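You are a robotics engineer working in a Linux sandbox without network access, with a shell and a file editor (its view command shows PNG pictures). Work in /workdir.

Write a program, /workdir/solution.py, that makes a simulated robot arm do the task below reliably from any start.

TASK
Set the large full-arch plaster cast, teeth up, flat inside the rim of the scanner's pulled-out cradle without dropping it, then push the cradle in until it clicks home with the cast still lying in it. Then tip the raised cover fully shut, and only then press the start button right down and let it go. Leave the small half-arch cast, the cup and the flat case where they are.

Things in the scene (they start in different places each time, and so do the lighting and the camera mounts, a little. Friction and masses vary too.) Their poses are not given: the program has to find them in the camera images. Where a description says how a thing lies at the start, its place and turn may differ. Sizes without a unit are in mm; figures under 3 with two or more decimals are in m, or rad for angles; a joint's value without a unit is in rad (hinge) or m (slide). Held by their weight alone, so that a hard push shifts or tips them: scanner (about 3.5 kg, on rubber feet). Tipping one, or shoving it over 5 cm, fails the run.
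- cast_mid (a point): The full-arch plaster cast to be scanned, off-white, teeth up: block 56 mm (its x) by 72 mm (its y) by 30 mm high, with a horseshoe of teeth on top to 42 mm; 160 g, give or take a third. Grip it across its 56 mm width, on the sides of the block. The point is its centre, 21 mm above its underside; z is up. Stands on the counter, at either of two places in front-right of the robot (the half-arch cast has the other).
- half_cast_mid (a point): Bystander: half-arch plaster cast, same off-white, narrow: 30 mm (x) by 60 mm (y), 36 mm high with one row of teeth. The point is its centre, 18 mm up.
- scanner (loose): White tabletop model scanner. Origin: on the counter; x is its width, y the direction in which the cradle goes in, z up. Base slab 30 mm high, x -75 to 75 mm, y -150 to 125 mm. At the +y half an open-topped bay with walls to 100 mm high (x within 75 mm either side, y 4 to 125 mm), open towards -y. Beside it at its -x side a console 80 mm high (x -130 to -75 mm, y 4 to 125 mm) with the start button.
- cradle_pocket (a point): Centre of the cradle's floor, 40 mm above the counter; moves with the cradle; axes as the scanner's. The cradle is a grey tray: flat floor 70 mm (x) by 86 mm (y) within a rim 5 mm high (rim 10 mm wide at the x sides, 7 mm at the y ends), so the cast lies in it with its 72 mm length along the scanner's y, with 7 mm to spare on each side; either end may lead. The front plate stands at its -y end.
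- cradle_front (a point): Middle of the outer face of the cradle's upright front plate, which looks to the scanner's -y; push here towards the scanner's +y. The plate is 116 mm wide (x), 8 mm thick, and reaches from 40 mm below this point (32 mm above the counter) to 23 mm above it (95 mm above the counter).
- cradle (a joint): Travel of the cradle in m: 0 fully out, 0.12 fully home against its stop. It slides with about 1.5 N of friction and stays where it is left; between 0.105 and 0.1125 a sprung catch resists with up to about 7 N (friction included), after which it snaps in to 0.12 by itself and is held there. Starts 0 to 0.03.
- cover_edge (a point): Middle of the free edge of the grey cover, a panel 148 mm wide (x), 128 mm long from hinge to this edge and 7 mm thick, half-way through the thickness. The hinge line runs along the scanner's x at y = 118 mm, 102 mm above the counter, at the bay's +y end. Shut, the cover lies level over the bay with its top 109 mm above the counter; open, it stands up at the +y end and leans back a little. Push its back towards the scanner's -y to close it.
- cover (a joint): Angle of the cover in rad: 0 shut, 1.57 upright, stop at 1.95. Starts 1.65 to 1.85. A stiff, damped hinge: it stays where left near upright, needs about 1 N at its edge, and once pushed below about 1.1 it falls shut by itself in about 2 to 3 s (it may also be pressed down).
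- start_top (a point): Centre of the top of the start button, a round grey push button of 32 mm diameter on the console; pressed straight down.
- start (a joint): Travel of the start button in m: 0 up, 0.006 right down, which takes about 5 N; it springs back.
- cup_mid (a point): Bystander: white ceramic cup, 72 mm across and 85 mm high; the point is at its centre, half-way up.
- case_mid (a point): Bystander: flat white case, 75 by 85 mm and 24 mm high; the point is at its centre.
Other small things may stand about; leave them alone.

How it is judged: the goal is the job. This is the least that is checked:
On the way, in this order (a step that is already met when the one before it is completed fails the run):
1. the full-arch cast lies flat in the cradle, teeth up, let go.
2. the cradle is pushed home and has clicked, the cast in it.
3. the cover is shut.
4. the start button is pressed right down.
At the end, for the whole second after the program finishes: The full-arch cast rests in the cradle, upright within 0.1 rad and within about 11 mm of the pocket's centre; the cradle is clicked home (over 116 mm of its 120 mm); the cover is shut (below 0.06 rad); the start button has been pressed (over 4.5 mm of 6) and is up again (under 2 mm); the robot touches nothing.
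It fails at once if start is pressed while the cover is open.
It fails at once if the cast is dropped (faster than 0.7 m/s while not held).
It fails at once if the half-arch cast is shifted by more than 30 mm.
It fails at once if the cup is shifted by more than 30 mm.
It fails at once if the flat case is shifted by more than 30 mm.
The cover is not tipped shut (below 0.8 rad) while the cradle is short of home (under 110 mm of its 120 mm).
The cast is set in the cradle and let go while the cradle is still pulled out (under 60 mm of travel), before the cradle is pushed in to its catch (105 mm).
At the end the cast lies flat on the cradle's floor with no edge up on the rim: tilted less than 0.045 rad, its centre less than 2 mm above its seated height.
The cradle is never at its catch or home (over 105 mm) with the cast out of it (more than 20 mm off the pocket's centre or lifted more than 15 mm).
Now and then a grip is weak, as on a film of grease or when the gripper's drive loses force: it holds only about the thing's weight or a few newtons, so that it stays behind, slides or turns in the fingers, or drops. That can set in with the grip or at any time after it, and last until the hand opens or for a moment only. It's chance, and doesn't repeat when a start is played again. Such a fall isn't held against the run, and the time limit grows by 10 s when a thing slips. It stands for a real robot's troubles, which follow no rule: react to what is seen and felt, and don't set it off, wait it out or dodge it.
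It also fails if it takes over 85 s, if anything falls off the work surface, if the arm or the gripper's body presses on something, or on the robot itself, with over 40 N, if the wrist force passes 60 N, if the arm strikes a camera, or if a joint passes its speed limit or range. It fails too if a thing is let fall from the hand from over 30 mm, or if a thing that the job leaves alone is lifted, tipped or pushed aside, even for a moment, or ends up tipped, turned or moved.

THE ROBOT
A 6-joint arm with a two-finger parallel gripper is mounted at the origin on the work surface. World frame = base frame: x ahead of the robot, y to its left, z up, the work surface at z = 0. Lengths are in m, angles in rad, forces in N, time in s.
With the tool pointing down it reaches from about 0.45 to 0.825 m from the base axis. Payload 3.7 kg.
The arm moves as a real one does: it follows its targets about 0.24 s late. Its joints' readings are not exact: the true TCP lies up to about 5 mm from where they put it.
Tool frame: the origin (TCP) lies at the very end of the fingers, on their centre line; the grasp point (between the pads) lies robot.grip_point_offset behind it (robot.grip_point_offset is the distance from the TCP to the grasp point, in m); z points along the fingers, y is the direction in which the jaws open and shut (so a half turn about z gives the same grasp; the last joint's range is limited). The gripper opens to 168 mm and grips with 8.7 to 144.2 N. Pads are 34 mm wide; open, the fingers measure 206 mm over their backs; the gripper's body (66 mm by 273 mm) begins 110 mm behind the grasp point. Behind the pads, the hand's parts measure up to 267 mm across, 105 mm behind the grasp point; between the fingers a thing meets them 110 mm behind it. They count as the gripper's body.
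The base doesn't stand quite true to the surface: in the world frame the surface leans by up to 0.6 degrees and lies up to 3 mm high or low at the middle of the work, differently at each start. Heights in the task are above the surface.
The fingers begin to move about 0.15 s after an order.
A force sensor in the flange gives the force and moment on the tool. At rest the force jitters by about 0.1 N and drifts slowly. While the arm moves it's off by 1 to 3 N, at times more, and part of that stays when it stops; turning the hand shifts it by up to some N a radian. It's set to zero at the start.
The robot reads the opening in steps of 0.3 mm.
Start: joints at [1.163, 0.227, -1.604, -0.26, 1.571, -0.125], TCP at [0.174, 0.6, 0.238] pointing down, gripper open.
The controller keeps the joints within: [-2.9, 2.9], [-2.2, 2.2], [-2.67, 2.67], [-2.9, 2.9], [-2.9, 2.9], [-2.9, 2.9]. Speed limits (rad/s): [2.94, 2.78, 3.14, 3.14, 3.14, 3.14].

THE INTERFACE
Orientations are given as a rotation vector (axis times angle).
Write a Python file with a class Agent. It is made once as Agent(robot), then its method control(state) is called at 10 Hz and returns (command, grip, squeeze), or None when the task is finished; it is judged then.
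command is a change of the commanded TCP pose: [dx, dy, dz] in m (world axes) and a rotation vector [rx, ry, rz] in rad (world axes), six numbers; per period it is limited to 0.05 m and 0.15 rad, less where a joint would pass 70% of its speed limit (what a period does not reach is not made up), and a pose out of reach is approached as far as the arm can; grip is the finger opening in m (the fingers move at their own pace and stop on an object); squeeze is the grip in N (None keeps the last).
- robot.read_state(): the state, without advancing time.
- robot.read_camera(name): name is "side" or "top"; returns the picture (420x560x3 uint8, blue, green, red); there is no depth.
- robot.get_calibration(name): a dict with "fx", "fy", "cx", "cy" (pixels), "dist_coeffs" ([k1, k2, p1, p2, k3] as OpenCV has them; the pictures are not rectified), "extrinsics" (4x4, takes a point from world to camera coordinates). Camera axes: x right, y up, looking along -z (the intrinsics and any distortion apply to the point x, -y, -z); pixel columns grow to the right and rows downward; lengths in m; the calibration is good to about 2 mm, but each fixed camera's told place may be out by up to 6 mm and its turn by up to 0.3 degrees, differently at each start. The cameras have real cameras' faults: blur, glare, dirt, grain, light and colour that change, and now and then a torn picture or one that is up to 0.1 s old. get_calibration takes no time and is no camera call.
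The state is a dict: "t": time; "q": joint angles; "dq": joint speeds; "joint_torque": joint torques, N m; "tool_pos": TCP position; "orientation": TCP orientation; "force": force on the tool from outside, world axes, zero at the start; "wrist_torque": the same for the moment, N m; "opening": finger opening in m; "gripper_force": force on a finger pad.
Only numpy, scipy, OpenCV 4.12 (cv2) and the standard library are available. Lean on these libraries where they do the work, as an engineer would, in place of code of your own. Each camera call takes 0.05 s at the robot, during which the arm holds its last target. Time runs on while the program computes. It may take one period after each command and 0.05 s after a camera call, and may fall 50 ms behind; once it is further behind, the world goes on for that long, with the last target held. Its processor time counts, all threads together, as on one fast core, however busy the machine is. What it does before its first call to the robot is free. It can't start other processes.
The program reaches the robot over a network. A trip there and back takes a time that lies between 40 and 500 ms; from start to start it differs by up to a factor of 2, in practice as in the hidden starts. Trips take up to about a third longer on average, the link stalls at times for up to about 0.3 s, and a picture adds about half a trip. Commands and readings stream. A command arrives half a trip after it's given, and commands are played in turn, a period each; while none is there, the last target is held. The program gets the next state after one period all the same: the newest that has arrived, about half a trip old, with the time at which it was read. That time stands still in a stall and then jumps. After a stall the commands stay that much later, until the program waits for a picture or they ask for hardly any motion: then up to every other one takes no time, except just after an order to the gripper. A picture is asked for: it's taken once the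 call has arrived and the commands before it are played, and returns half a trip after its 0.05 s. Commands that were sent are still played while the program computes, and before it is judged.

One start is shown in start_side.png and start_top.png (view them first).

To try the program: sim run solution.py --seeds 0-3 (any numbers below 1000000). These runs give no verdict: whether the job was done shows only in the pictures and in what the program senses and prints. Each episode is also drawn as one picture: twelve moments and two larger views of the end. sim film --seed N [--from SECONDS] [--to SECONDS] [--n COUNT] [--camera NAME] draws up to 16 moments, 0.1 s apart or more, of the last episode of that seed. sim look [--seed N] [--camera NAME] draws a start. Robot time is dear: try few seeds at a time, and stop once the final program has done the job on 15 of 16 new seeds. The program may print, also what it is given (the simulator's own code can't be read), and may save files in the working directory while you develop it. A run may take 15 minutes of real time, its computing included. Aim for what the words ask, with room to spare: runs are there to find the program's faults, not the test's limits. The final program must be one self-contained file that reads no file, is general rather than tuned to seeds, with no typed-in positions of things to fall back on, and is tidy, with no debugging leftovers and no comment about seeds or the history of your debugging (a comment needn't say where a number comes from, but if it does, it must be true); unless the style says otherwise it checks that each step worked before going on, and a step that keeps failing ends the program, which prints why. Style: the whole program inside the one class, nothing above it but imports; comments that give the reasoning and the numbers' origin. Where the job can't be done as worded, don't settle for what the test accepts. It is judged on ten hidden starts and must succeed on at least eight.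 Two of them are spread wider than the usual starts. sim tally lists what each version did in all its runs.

```bash
cd /workdir; ls -la; sim --help; nproc; python3 -V
```

View /workdir/start_side.png

View /workdir/start_top.png

```text
total 664
drwxr-xr-x  3 agent agent   4096 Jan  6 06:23 .
drwxr-xr-x 23 root  root    4096 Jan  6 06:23 ..
drwxr-xr-x  2 agent agent   4096 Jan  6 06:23 pics
-rw-r--r--  1 agent agent 329466 Jan  1  1970 start_side.png
-rw-r--r--  1 agent agent 334196 Jan  1  1970 start_top.png
usage: sim [-h] {run,look,film,tally} ...

positional arguments:
  {run,look,film,tally}

options:
  -h, --help            show this help message and exit
4
Python 3.13.15
```

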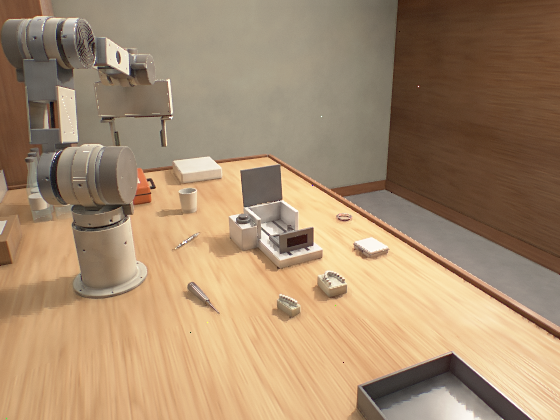

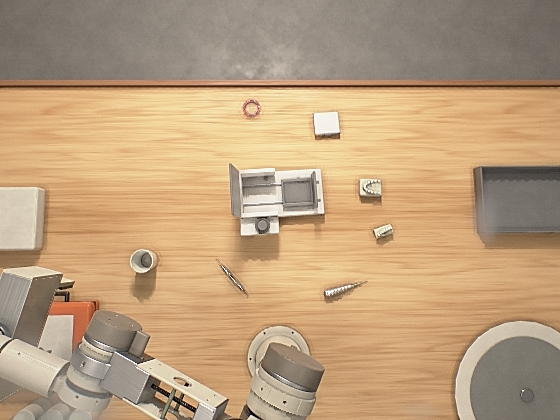

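```bash
cd /workdir; for c in run look film tally; do sim $c --help; done; ls pics; sim look --seed 1; sim tally; python3 -c "import matplotlib; print('mpl')"; pip list 2>/dev/null
```

```text
usage: sim run [-h] [--seeds SEEDS] [--film] program

positional arguments:
  program

options:
  -h, --help     show this help message and exit
  --seeds SEEDS
  --film
usage: sim look [-h] [--seed SEED] [--camera CAMERA]

options:
  -h, --help       show this help message and exit
  --seed SEED
  --camera CAMERA
usage: sim film [-h] [--seed SEED] [--from START] [--to STOP] [--n N]
                [--camera CAMERA]

options:
  -h, --help       show this help message and exit
  --seed SEED
  --from START
  --to STOP
  --n N
  --camera CAMERA
usage: sim tally [-h] [program]

positional arguments:
  program

options:
  -h, --help  show this help message and exit
picture: /workdir/pics/look_1.png
no runs yet
Traceback (most recent call last):
  File "<string>", line 1, in <module>
    import matplotlib; print('mpl')
    ^^^^^^^^^^^^^^^^^
ModuleNotFoundError: No module named 'matplotlib'
```

View /workdir/pics/look_1.png

```bash
cd /workdir; python3 -c "
import cv2
a=cv2.imread('start_top.png')[120:270,210:420];b=cv2.imread('start_side.png')[150:330,200:410]
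cv2.imwrite('z.png',cv2.vconcat([cv2.resize(x,None,fx=5,fy=5,interpolation=cv2.INTER_CUBIC) for x in (a,b)]))"
```

View /workdir/z.png

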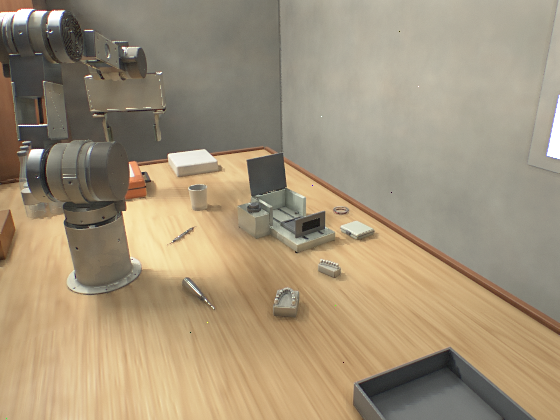

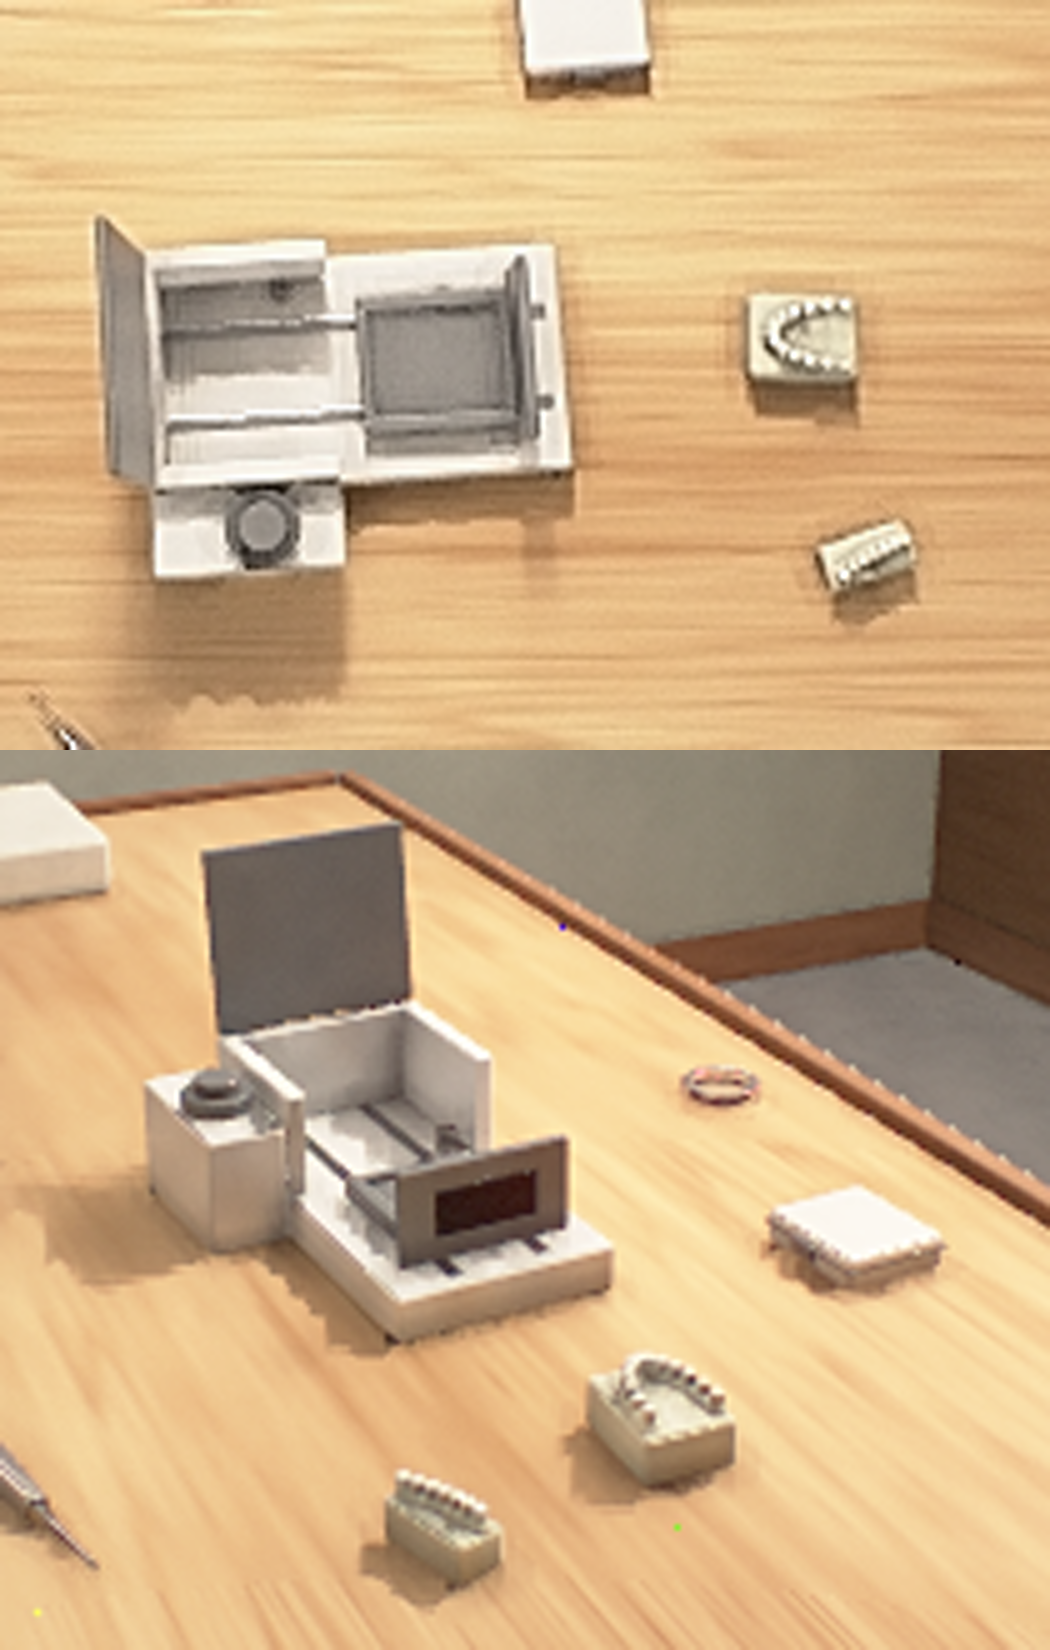

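```bash
cd /workdir; mkdir -p data; cat > cap.py <<'E'
import numpy as np, cv2, pickle, os, time
class Agent:
    def __init__(s, robot):
        s.r=robot
    def control(s, st):
        r=s.r
        d={'cal':{n:r.get_calibration(n) for n in('top','side')},'st':st,'img':{'top':[],'side':[]}}
        ts=[]
        for i in range(3):
            for n in('top','side'):
                d['img'][n].append(r.read_camera(n)); ts.append(r.read_state()['t'])
        k=len(os.listdir('/workdir/data'))
        pickle.dump(d,open('/workdir/data/%d_%d.pkl'%(time.time()*1000,os.getpid()),'wb'))
        print(ts, r.grip_point_offset,[a for a in dir(r) if a[0]!='_'])
        print(st, d['cal'])
        return None
E
time sim run cap.py --seeds 0-1; ls data pics
```

```text
seed 0: ran (2.37 s)
  peaks (forces smoothed over 0.04 s; joint_speed as a share of its limit): {'wrist_N': 0.04, 'joint_speed': 0.0}
  printed:
    [0.1333, 0.3167, 0.4917, 0.6667, 0.85, 1.025] 0.0115 ['IKError', 'get_calibration', 'grip_point_offset', 'read_camera', 'read_state']
    {'t': 0.0, 'q': array([ 1.16289681,  0.22723259, -1.60494822, -0.25953062,  1.57080248,
           -0.12511046]), 'dq': array([ 0.00042235, -0.00038901, -0.00103523, -0.00102956, -0.00084838,
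            0.0002109 ]), 'joint_torque': array([-4.93047990e-02, -4.50149136e+01,  3.34988104e+01, -8.74590736e+00,
           -1.95623259e-02,  4.64826587e-03]), 'tool_pos': array([0.1741952 , 0.59973844, 0.23758532]), 'orientation': array([ 2.51159482,  1.88566894, -0.00253278]), 'force': array([0., 0., 0.]), 'wrist_torque': array([-3.20908995e-05, -4.51529208e-04,  2.73134714e-04]), 'gripper_force': 0.0, 'opening': 0.168112} {'top': {'fx': 429.48499999999996, 'fy': 429.48499999999996, 'cx': 276.805, 'cy': 189.98749999999998, 'dist_coeffs': array([0., 0., 0., 0., 0.]), 'extrinsics': array([[-0.00733017, -0.99996503, -0.00402488,  0.01592843],
           [ 0.99150269, -0.0077908 ,  0.12985267, -0.56234581],
           [-0.12987949, -0.00303884,  0.99152513, -1.35380742],
           [ 0.        ,  0.        ,  0.        ,  1.        ]])}, 'side': {'fx': 428.39124999999996, 'fy': 428.39124999999996, 'cx': 276.79625000000004, 'cy': 189.97875, 'dist_coeffs': array([0., 0., 0., 0., 0.]), 'extrinsics': array([[ 0.92308901, -0.38453314,  0.00639889, -0.50410141],
           [ 0.12390298,  0.31310354,  0.94160194, -0.21554628],
           [-0.36408067, -0.86838956,  0.33666724, -1.21545028],
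           [ 0.        ,  0.        ,  0.        ,  1.        ]])}}
seed 1: ran (2.37 s)
  peaks (forces smoothed over 0.04 s; joint_speed as a share of its limit): {'wrist_N': 0.03, 'joint_speed': 0.0}
  printed:
    [0.1417, 0.3083, 0.4917, 0.6667, 0.85, 1.025] 0.0115 ['IKError', 'get_calibration', 'grip_point_offset', 'read_camera', 'read_state']
    {'t': 0.0, 'q': array([ 1.16290561,  0.22723176, -1.60423379, -0.25953225,  1.57080897,
           -0.12509765]), 'dq': array([-2.84200569e-04,  9.64766756e-05, -2.75653631e-04, -8.16842817e-06,
            8.05372095e-04,  7.69910756e-04]), 'joint_torque': array([-3.73342137e-01, -4.46932992e+01,  3.69936345e+01, -8.78037631e+00,
           -2.49660812e-02,  1.09328689e-02]), 'tool_pos': array([0.17430102, 0.60000219, 0.23797514]), 'orientation': array([ 2.51188791e+00,  1.88588111e+00, -1.56043308e-03]), 'force': array([0., 0., 0.]), 'wrist_torque': array([0.00523348, 0.00348879, 0.00197203]), 'gripper_force': 0.0, 'opening': 0.168112} {'top': {'fx': 429.48499999999996, 'fy': 429.48499999999996, 'cx': 276.805, 'cy': 189.98749999999998, 'dist_coeffs': array([0., 0., 0., 0., 0.]), 'extrinsics': array([[-2.00379828e-02, -9.99793951e-01, -3.24579872e-03,
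             3.88565767e-02],
           [ 9.91333024e-01, -2.02897884e-02,  1.29796614e-01,
            -5.58458073e-01],
           [-1.29835726e-01, -6.16805153e-04,  9.91535327e-01,
            -1.37413875e+00],
           [ 0.00000000e+00,  0.00000000e+00,  0.00000000e+00,
             1.00000000e+00]])}, 'side': {'fx': 428.39124999999996, 'fy': 428.39124999999996, 'cx': 276.79625000000004, 'cy': 189.97875, 'dist_coeffs': array([0., 0., 0., 0., 0.]), 'extrinsics': array([[ 0.91781613, -0.39562084, -0.03313151, -0.48902998],
           [ 0.16965177,  0.31539064,  0.93367394, -0.238145  ],
           [-0.3589315 , -0.86256182,  0.3565884 , -1.21192113],
           [ 0.        ,  0.        ,  0.        ,  1.        ]])}}
2 run
data:
1799216677950_984.pkl
1799216678620_983.pkl

pics:
look_1.png

real	0m5.416s
user	0m0.040s
sys	0m0.004s
```

```bash
cd /workdir; rm data/*; sed -i '/print(st/d' cap.py; for s in $(seq 0 15); do sim run cap.py --seeds $s | sed -n 4p; mv data/1???????*.pkl data/s$s.pkl; done
cat > mont.py <<'E'
import cv2,pickle,numpy as np
for n,sl in(('top',np.s_[70:310,150:470]),('side',np.s_[130:370,150:470])):
    ims=[pickle.load(open(f'data/s{s}.pkl','rb'))['img'][n][0][sl] for s in range(16)]
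    cv2.imwrite(f'm_{n}.png',cv2.resize(cv2.vconcat([cv2.hconcat(ims[i*4:i*4+4]) for i in range(4)]),None,fx=1.5,fy=1.5,interpolation=cv2.INTER_CUBIC))
E
python3 mont.py
```

View /workdir/m_top.png

View /workdir/m_side.png

```text
    [0.1333, 0.3167, 0.4917, 0.6667, 0.85, 1.025] 0.0115 ['IKError', 'get_calibration', 'grip_point_offset', 'read_camera', 'read_state']
    [0.1417, 0.3083, 0.4917, 0.6667, 0.85, 1.025] 0.0115 ['IKError', 'get_calibration', 'grip_point_offset', 'read_camera', 'read_state']
    [0.1167, 0.2583, 0.4083, 0.5583, 0.7, 0.85] 0.0115 ['IKError', 'get_calibration', 'grip_point_offset', 'read_camera', 'read_state']
    [0.1083, 0.2417, 0.3667, 0.5167, 0.65, 0.7833] 0.0115 ['IKError', 'get_calibration', 'grip_point_offset', 'read_camera', 'read_state']
    [0.1083, 0.2333, 0.375, 0.5083, 0.6417, 0.775] 0.0115 ['IKError', 'get_calibration', 'grip_point_offset', 'read_camera', 'read_state']
    [0.1417, 0.325, 0.525, 0.7167, 0.9083, 1.1] 0.0115 ['IKError', 'get_calibration', 'grip_point_offset', 'read_camera', 'read_state']
    [0.1083, 0.25, 0.3917, 0.525, 0.6583, 0.8] 0.0115 ['IKError', 'get_calibration', 'grip_point_offset', 'read_camera', 'read_state']
    [0.125, 0.275, 0.4333, 0.5833, 0.7417, 0.9] 0.0115 ['IKError', 'get_calibration', 'grip_point_offset', 'read_camera', 'read_state']
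    [0.125, 0.275, 0.425, 0.575, 0.7333, 0.8833] 0.0115 ['IKError', 'get_calibration', 'grip_point_offset', 'read_camera', 'read_state']
    [0.1417, 0.3417, 0.5167, 0.7167, 0.925, 1.1167] 0.0115 ['IKError', 'get_calibration', 'grip_point_offset', 'read_camera', 'read_state']
    [0.1083, 0.2417, 0.375, 0.5167, 0.65, 0.7917] 0.0115 ['IKError', 'get_calibration', 'grip_point_offset', 'read_camera', 'read_state']
    [0.1417, 0.325, 0.5083, 0.6917, 0.875, 1.0417] 0.0115 ['IKError', 'get_calibration', 'grip_point_offset', 'read_camera', 'read_state']
    [0.1417, 0.3167, 0.4917, 0.675, 0.8583, 1.0417] 0.0115 ['IKError', 'get_calibration', 'grip_point_offset', 'read_camera', 'read_state']
    [0.1417, 0.3333, 0.525, 0.7083, 0.9, 1.0833] 0.0115 ['IKError', 'get_calibration', 'grip_point_offset', 'read_camera', 'read_state']
    [0.1167, 0.2667, 0.4167, 0.5667, 0.7167, 0.8667] 0.0115 ['IKError', 'get_calibration', 'grip_point_offset', 'read_camera', 'read_state']
    [0.15, 0.3417, 0.55, 0.75, 0.9333, 1.125] 0.0115 ['IKError', 'get_calibration', 'grip_point_offset', 'read_camera', 'read_state']
```

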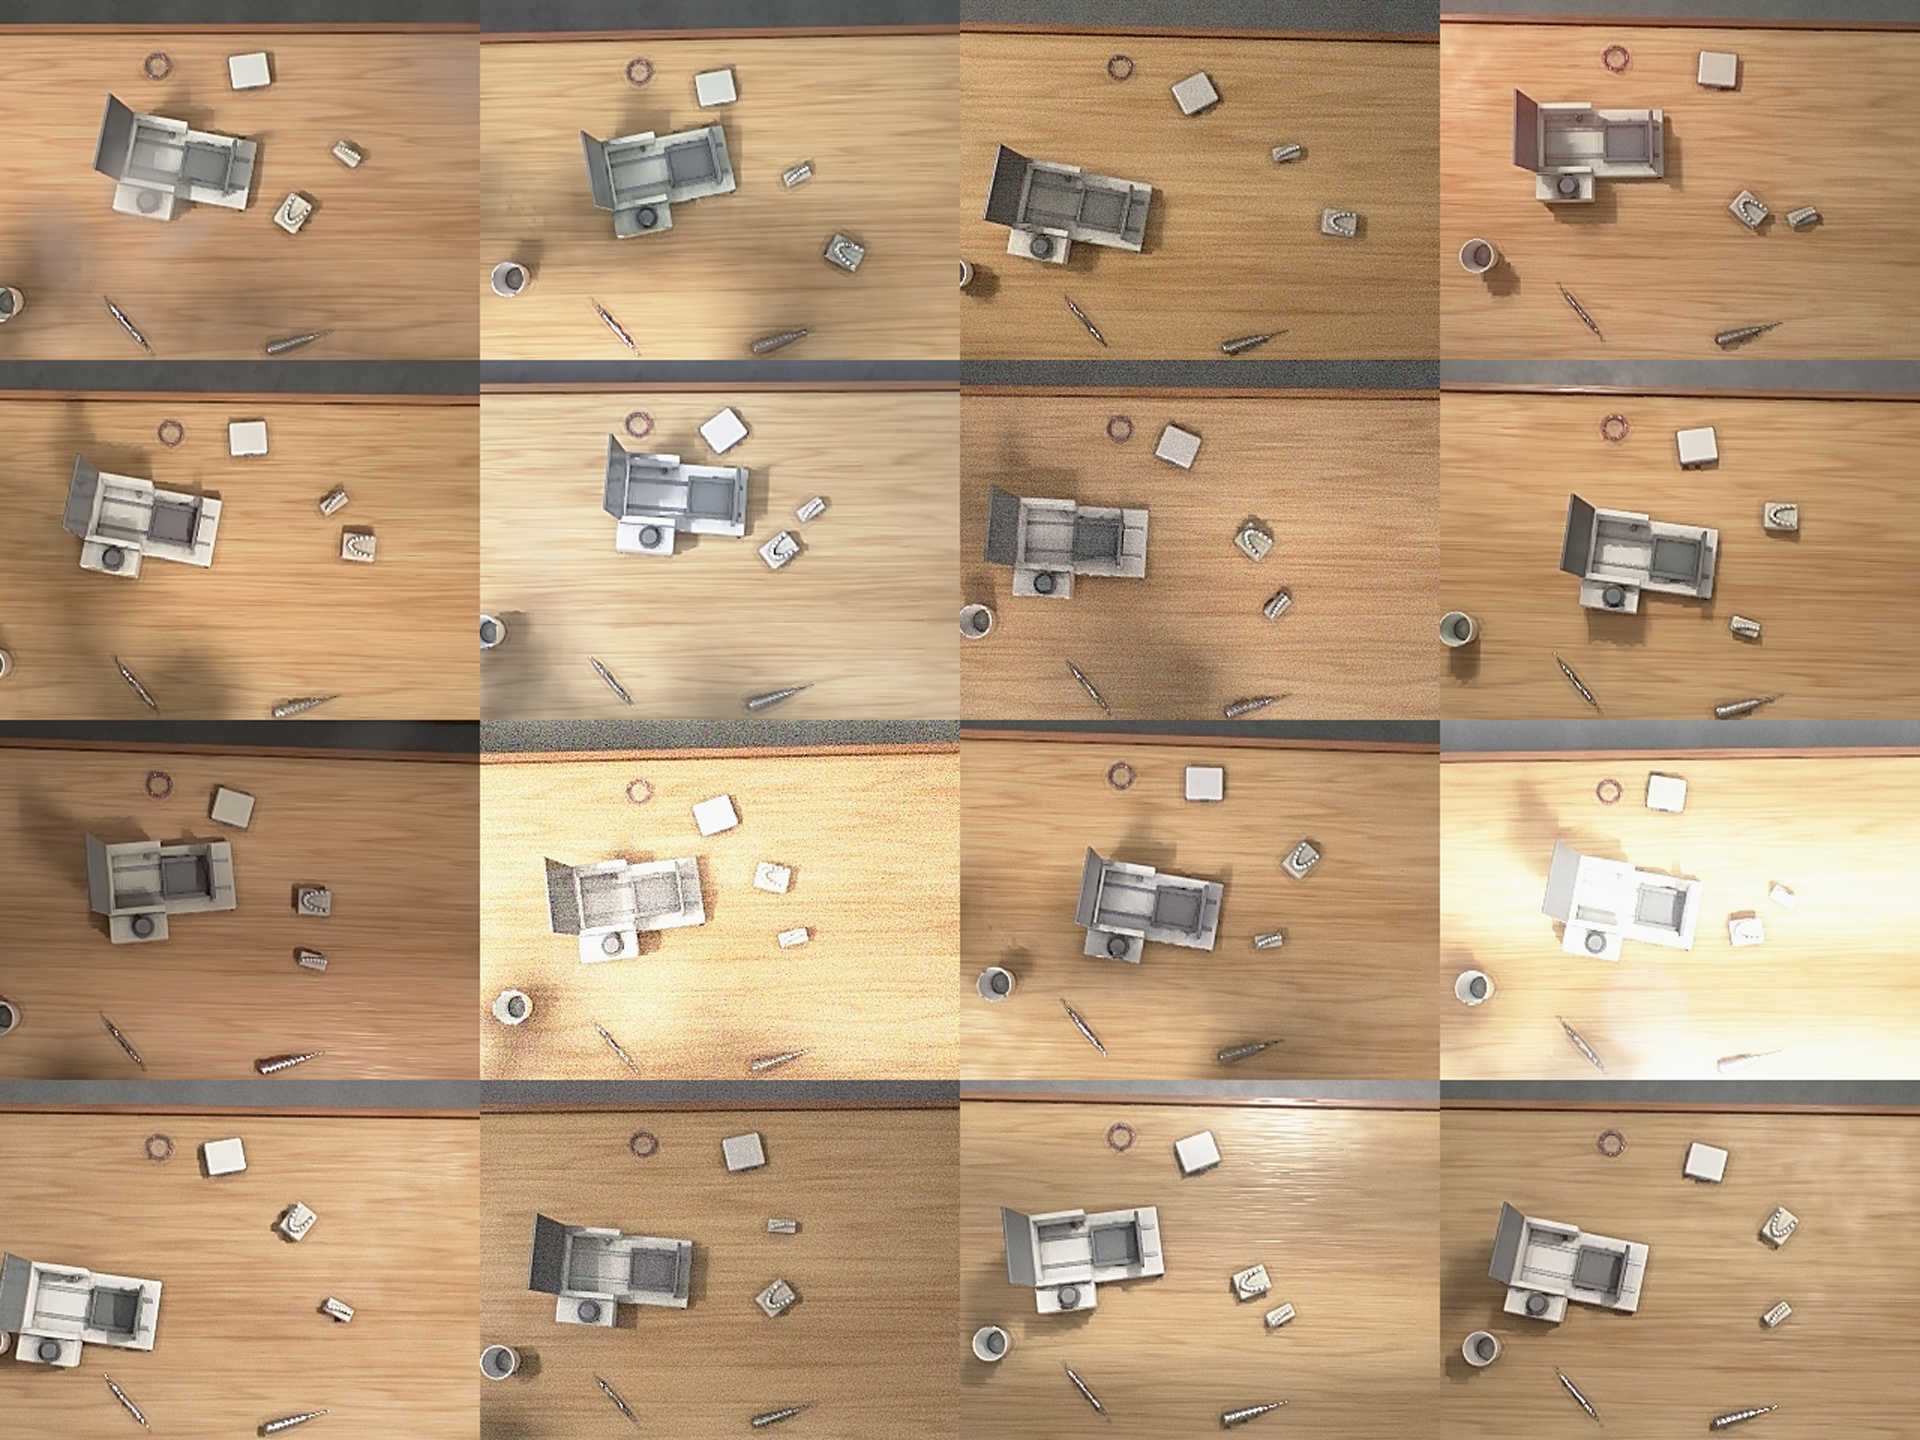

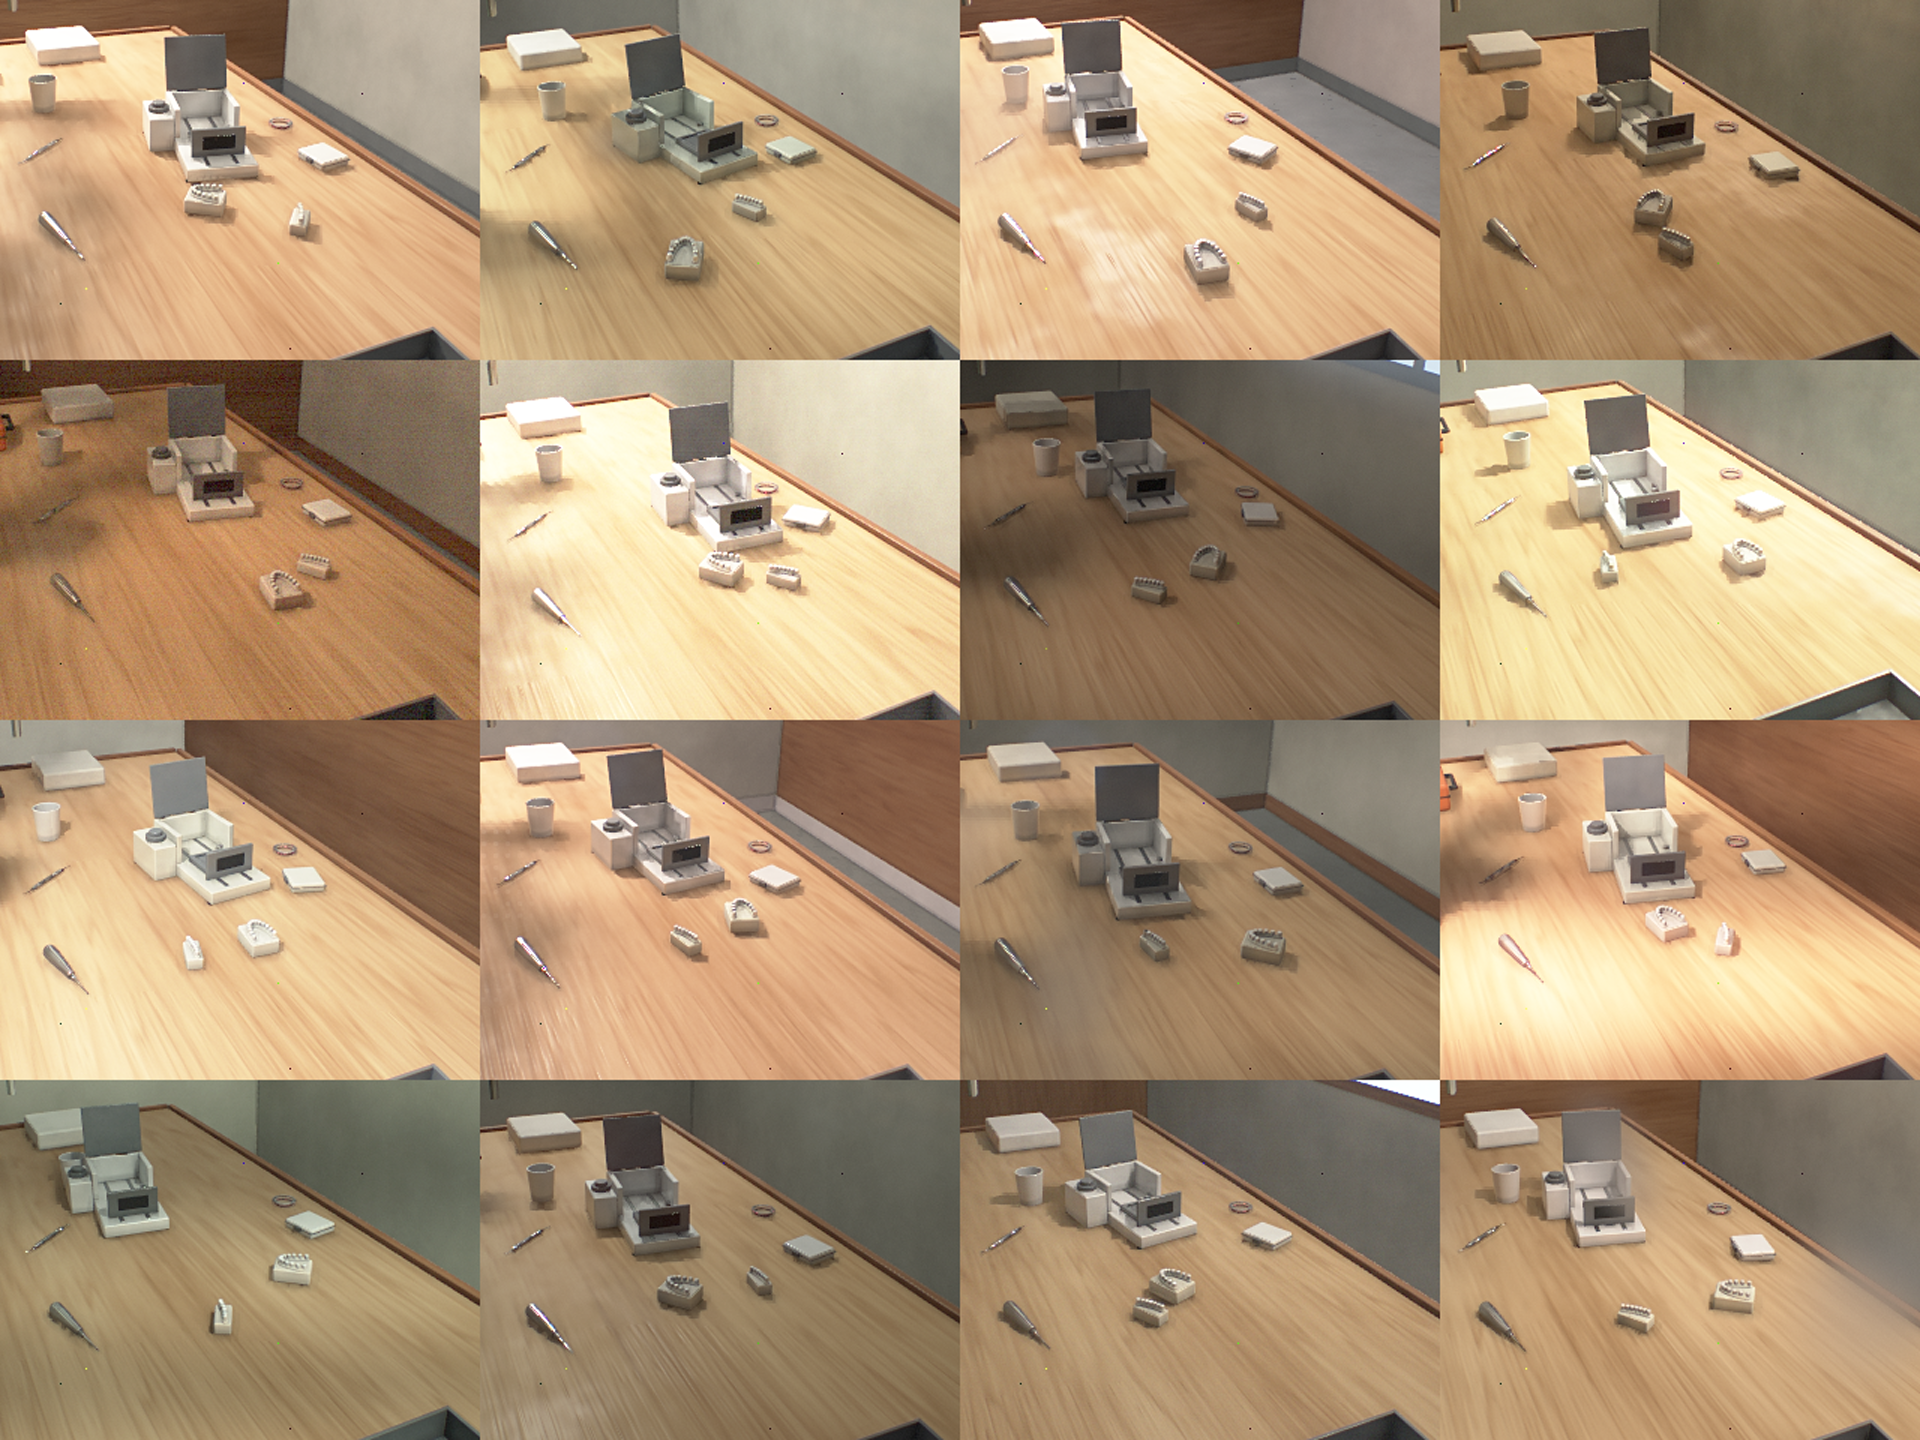

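```bash
cd /workdir; cat > rect.py <<'E'
import cv2,pickle,numpy as np
def load(s):
    d=pickle.load(open(f'data/s{s}.pkl','rb'));return d
out=[]
for s in (1,7,14):
    d=load(s); row=[]
    for n,sl in(('top',np.s_[130:260,165:395]),('side',np.s_[135:310,180:375])):
        im=np.median(d['img'][n],0).astype(np.uint8)[sl]
        f=4 if n=='top' else 4*130/175
        row.append(cv2.resize(im,(int(im.shape[1]*f),520),interpolation=cv2.INTER_CUBIC))
        E=d['cal'][n]['extrinsics'];print(n,-E[:3,:3].T@E[:3,3],d['cal'][n]['dist_coeffs'], [np.abs(d['img'][n][i].astype(float)-d['img'][n][0]).mean() for i in(1,2)])
    out.append(cv2.hconcat(row))
cv2.imwrite('z.png',cv2.vconcat(out))
E
python3 rect.py
```

View /workdir/z.png

```text
top [0.37598424 0.02667    1.4351192 ] [0. 0. 0. 0. 0.] [np.float64(0.7732638888888889), np.float64(0.7738251133786848)]
side [ 0.05424466 -1.16371864  0.63830449] [0. 0. 0. 0. 0.] [np.float64(1.1184566326530612), np.float64(1.2516822562358276)]
top [0.35425487 0.0049412  1.41831242] [0. 0. 0. 0. 0.] [np.float64(1.0545238095238094), np.float64(0.5028429705215419)]
side [ 0.0279974  -1.18780927  0.62896996] [0. 0. 0. 0. 0.] [np.float64(3.3776275510204083), np.float64(2.1067091836734693)]
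top [0.38865224 0.03080626 1.43057985] [0. 0. 0. 0. 0.] [np.float64(22.216354875283447), np.float64(9.588660714285714)]
side [ 0.03769681 -1.1791569   0.6394767 ] [0. 0. 0. 0. 0.] [np.float64(2.3237117346938776), np.float64(1.8888364512471656)]
```

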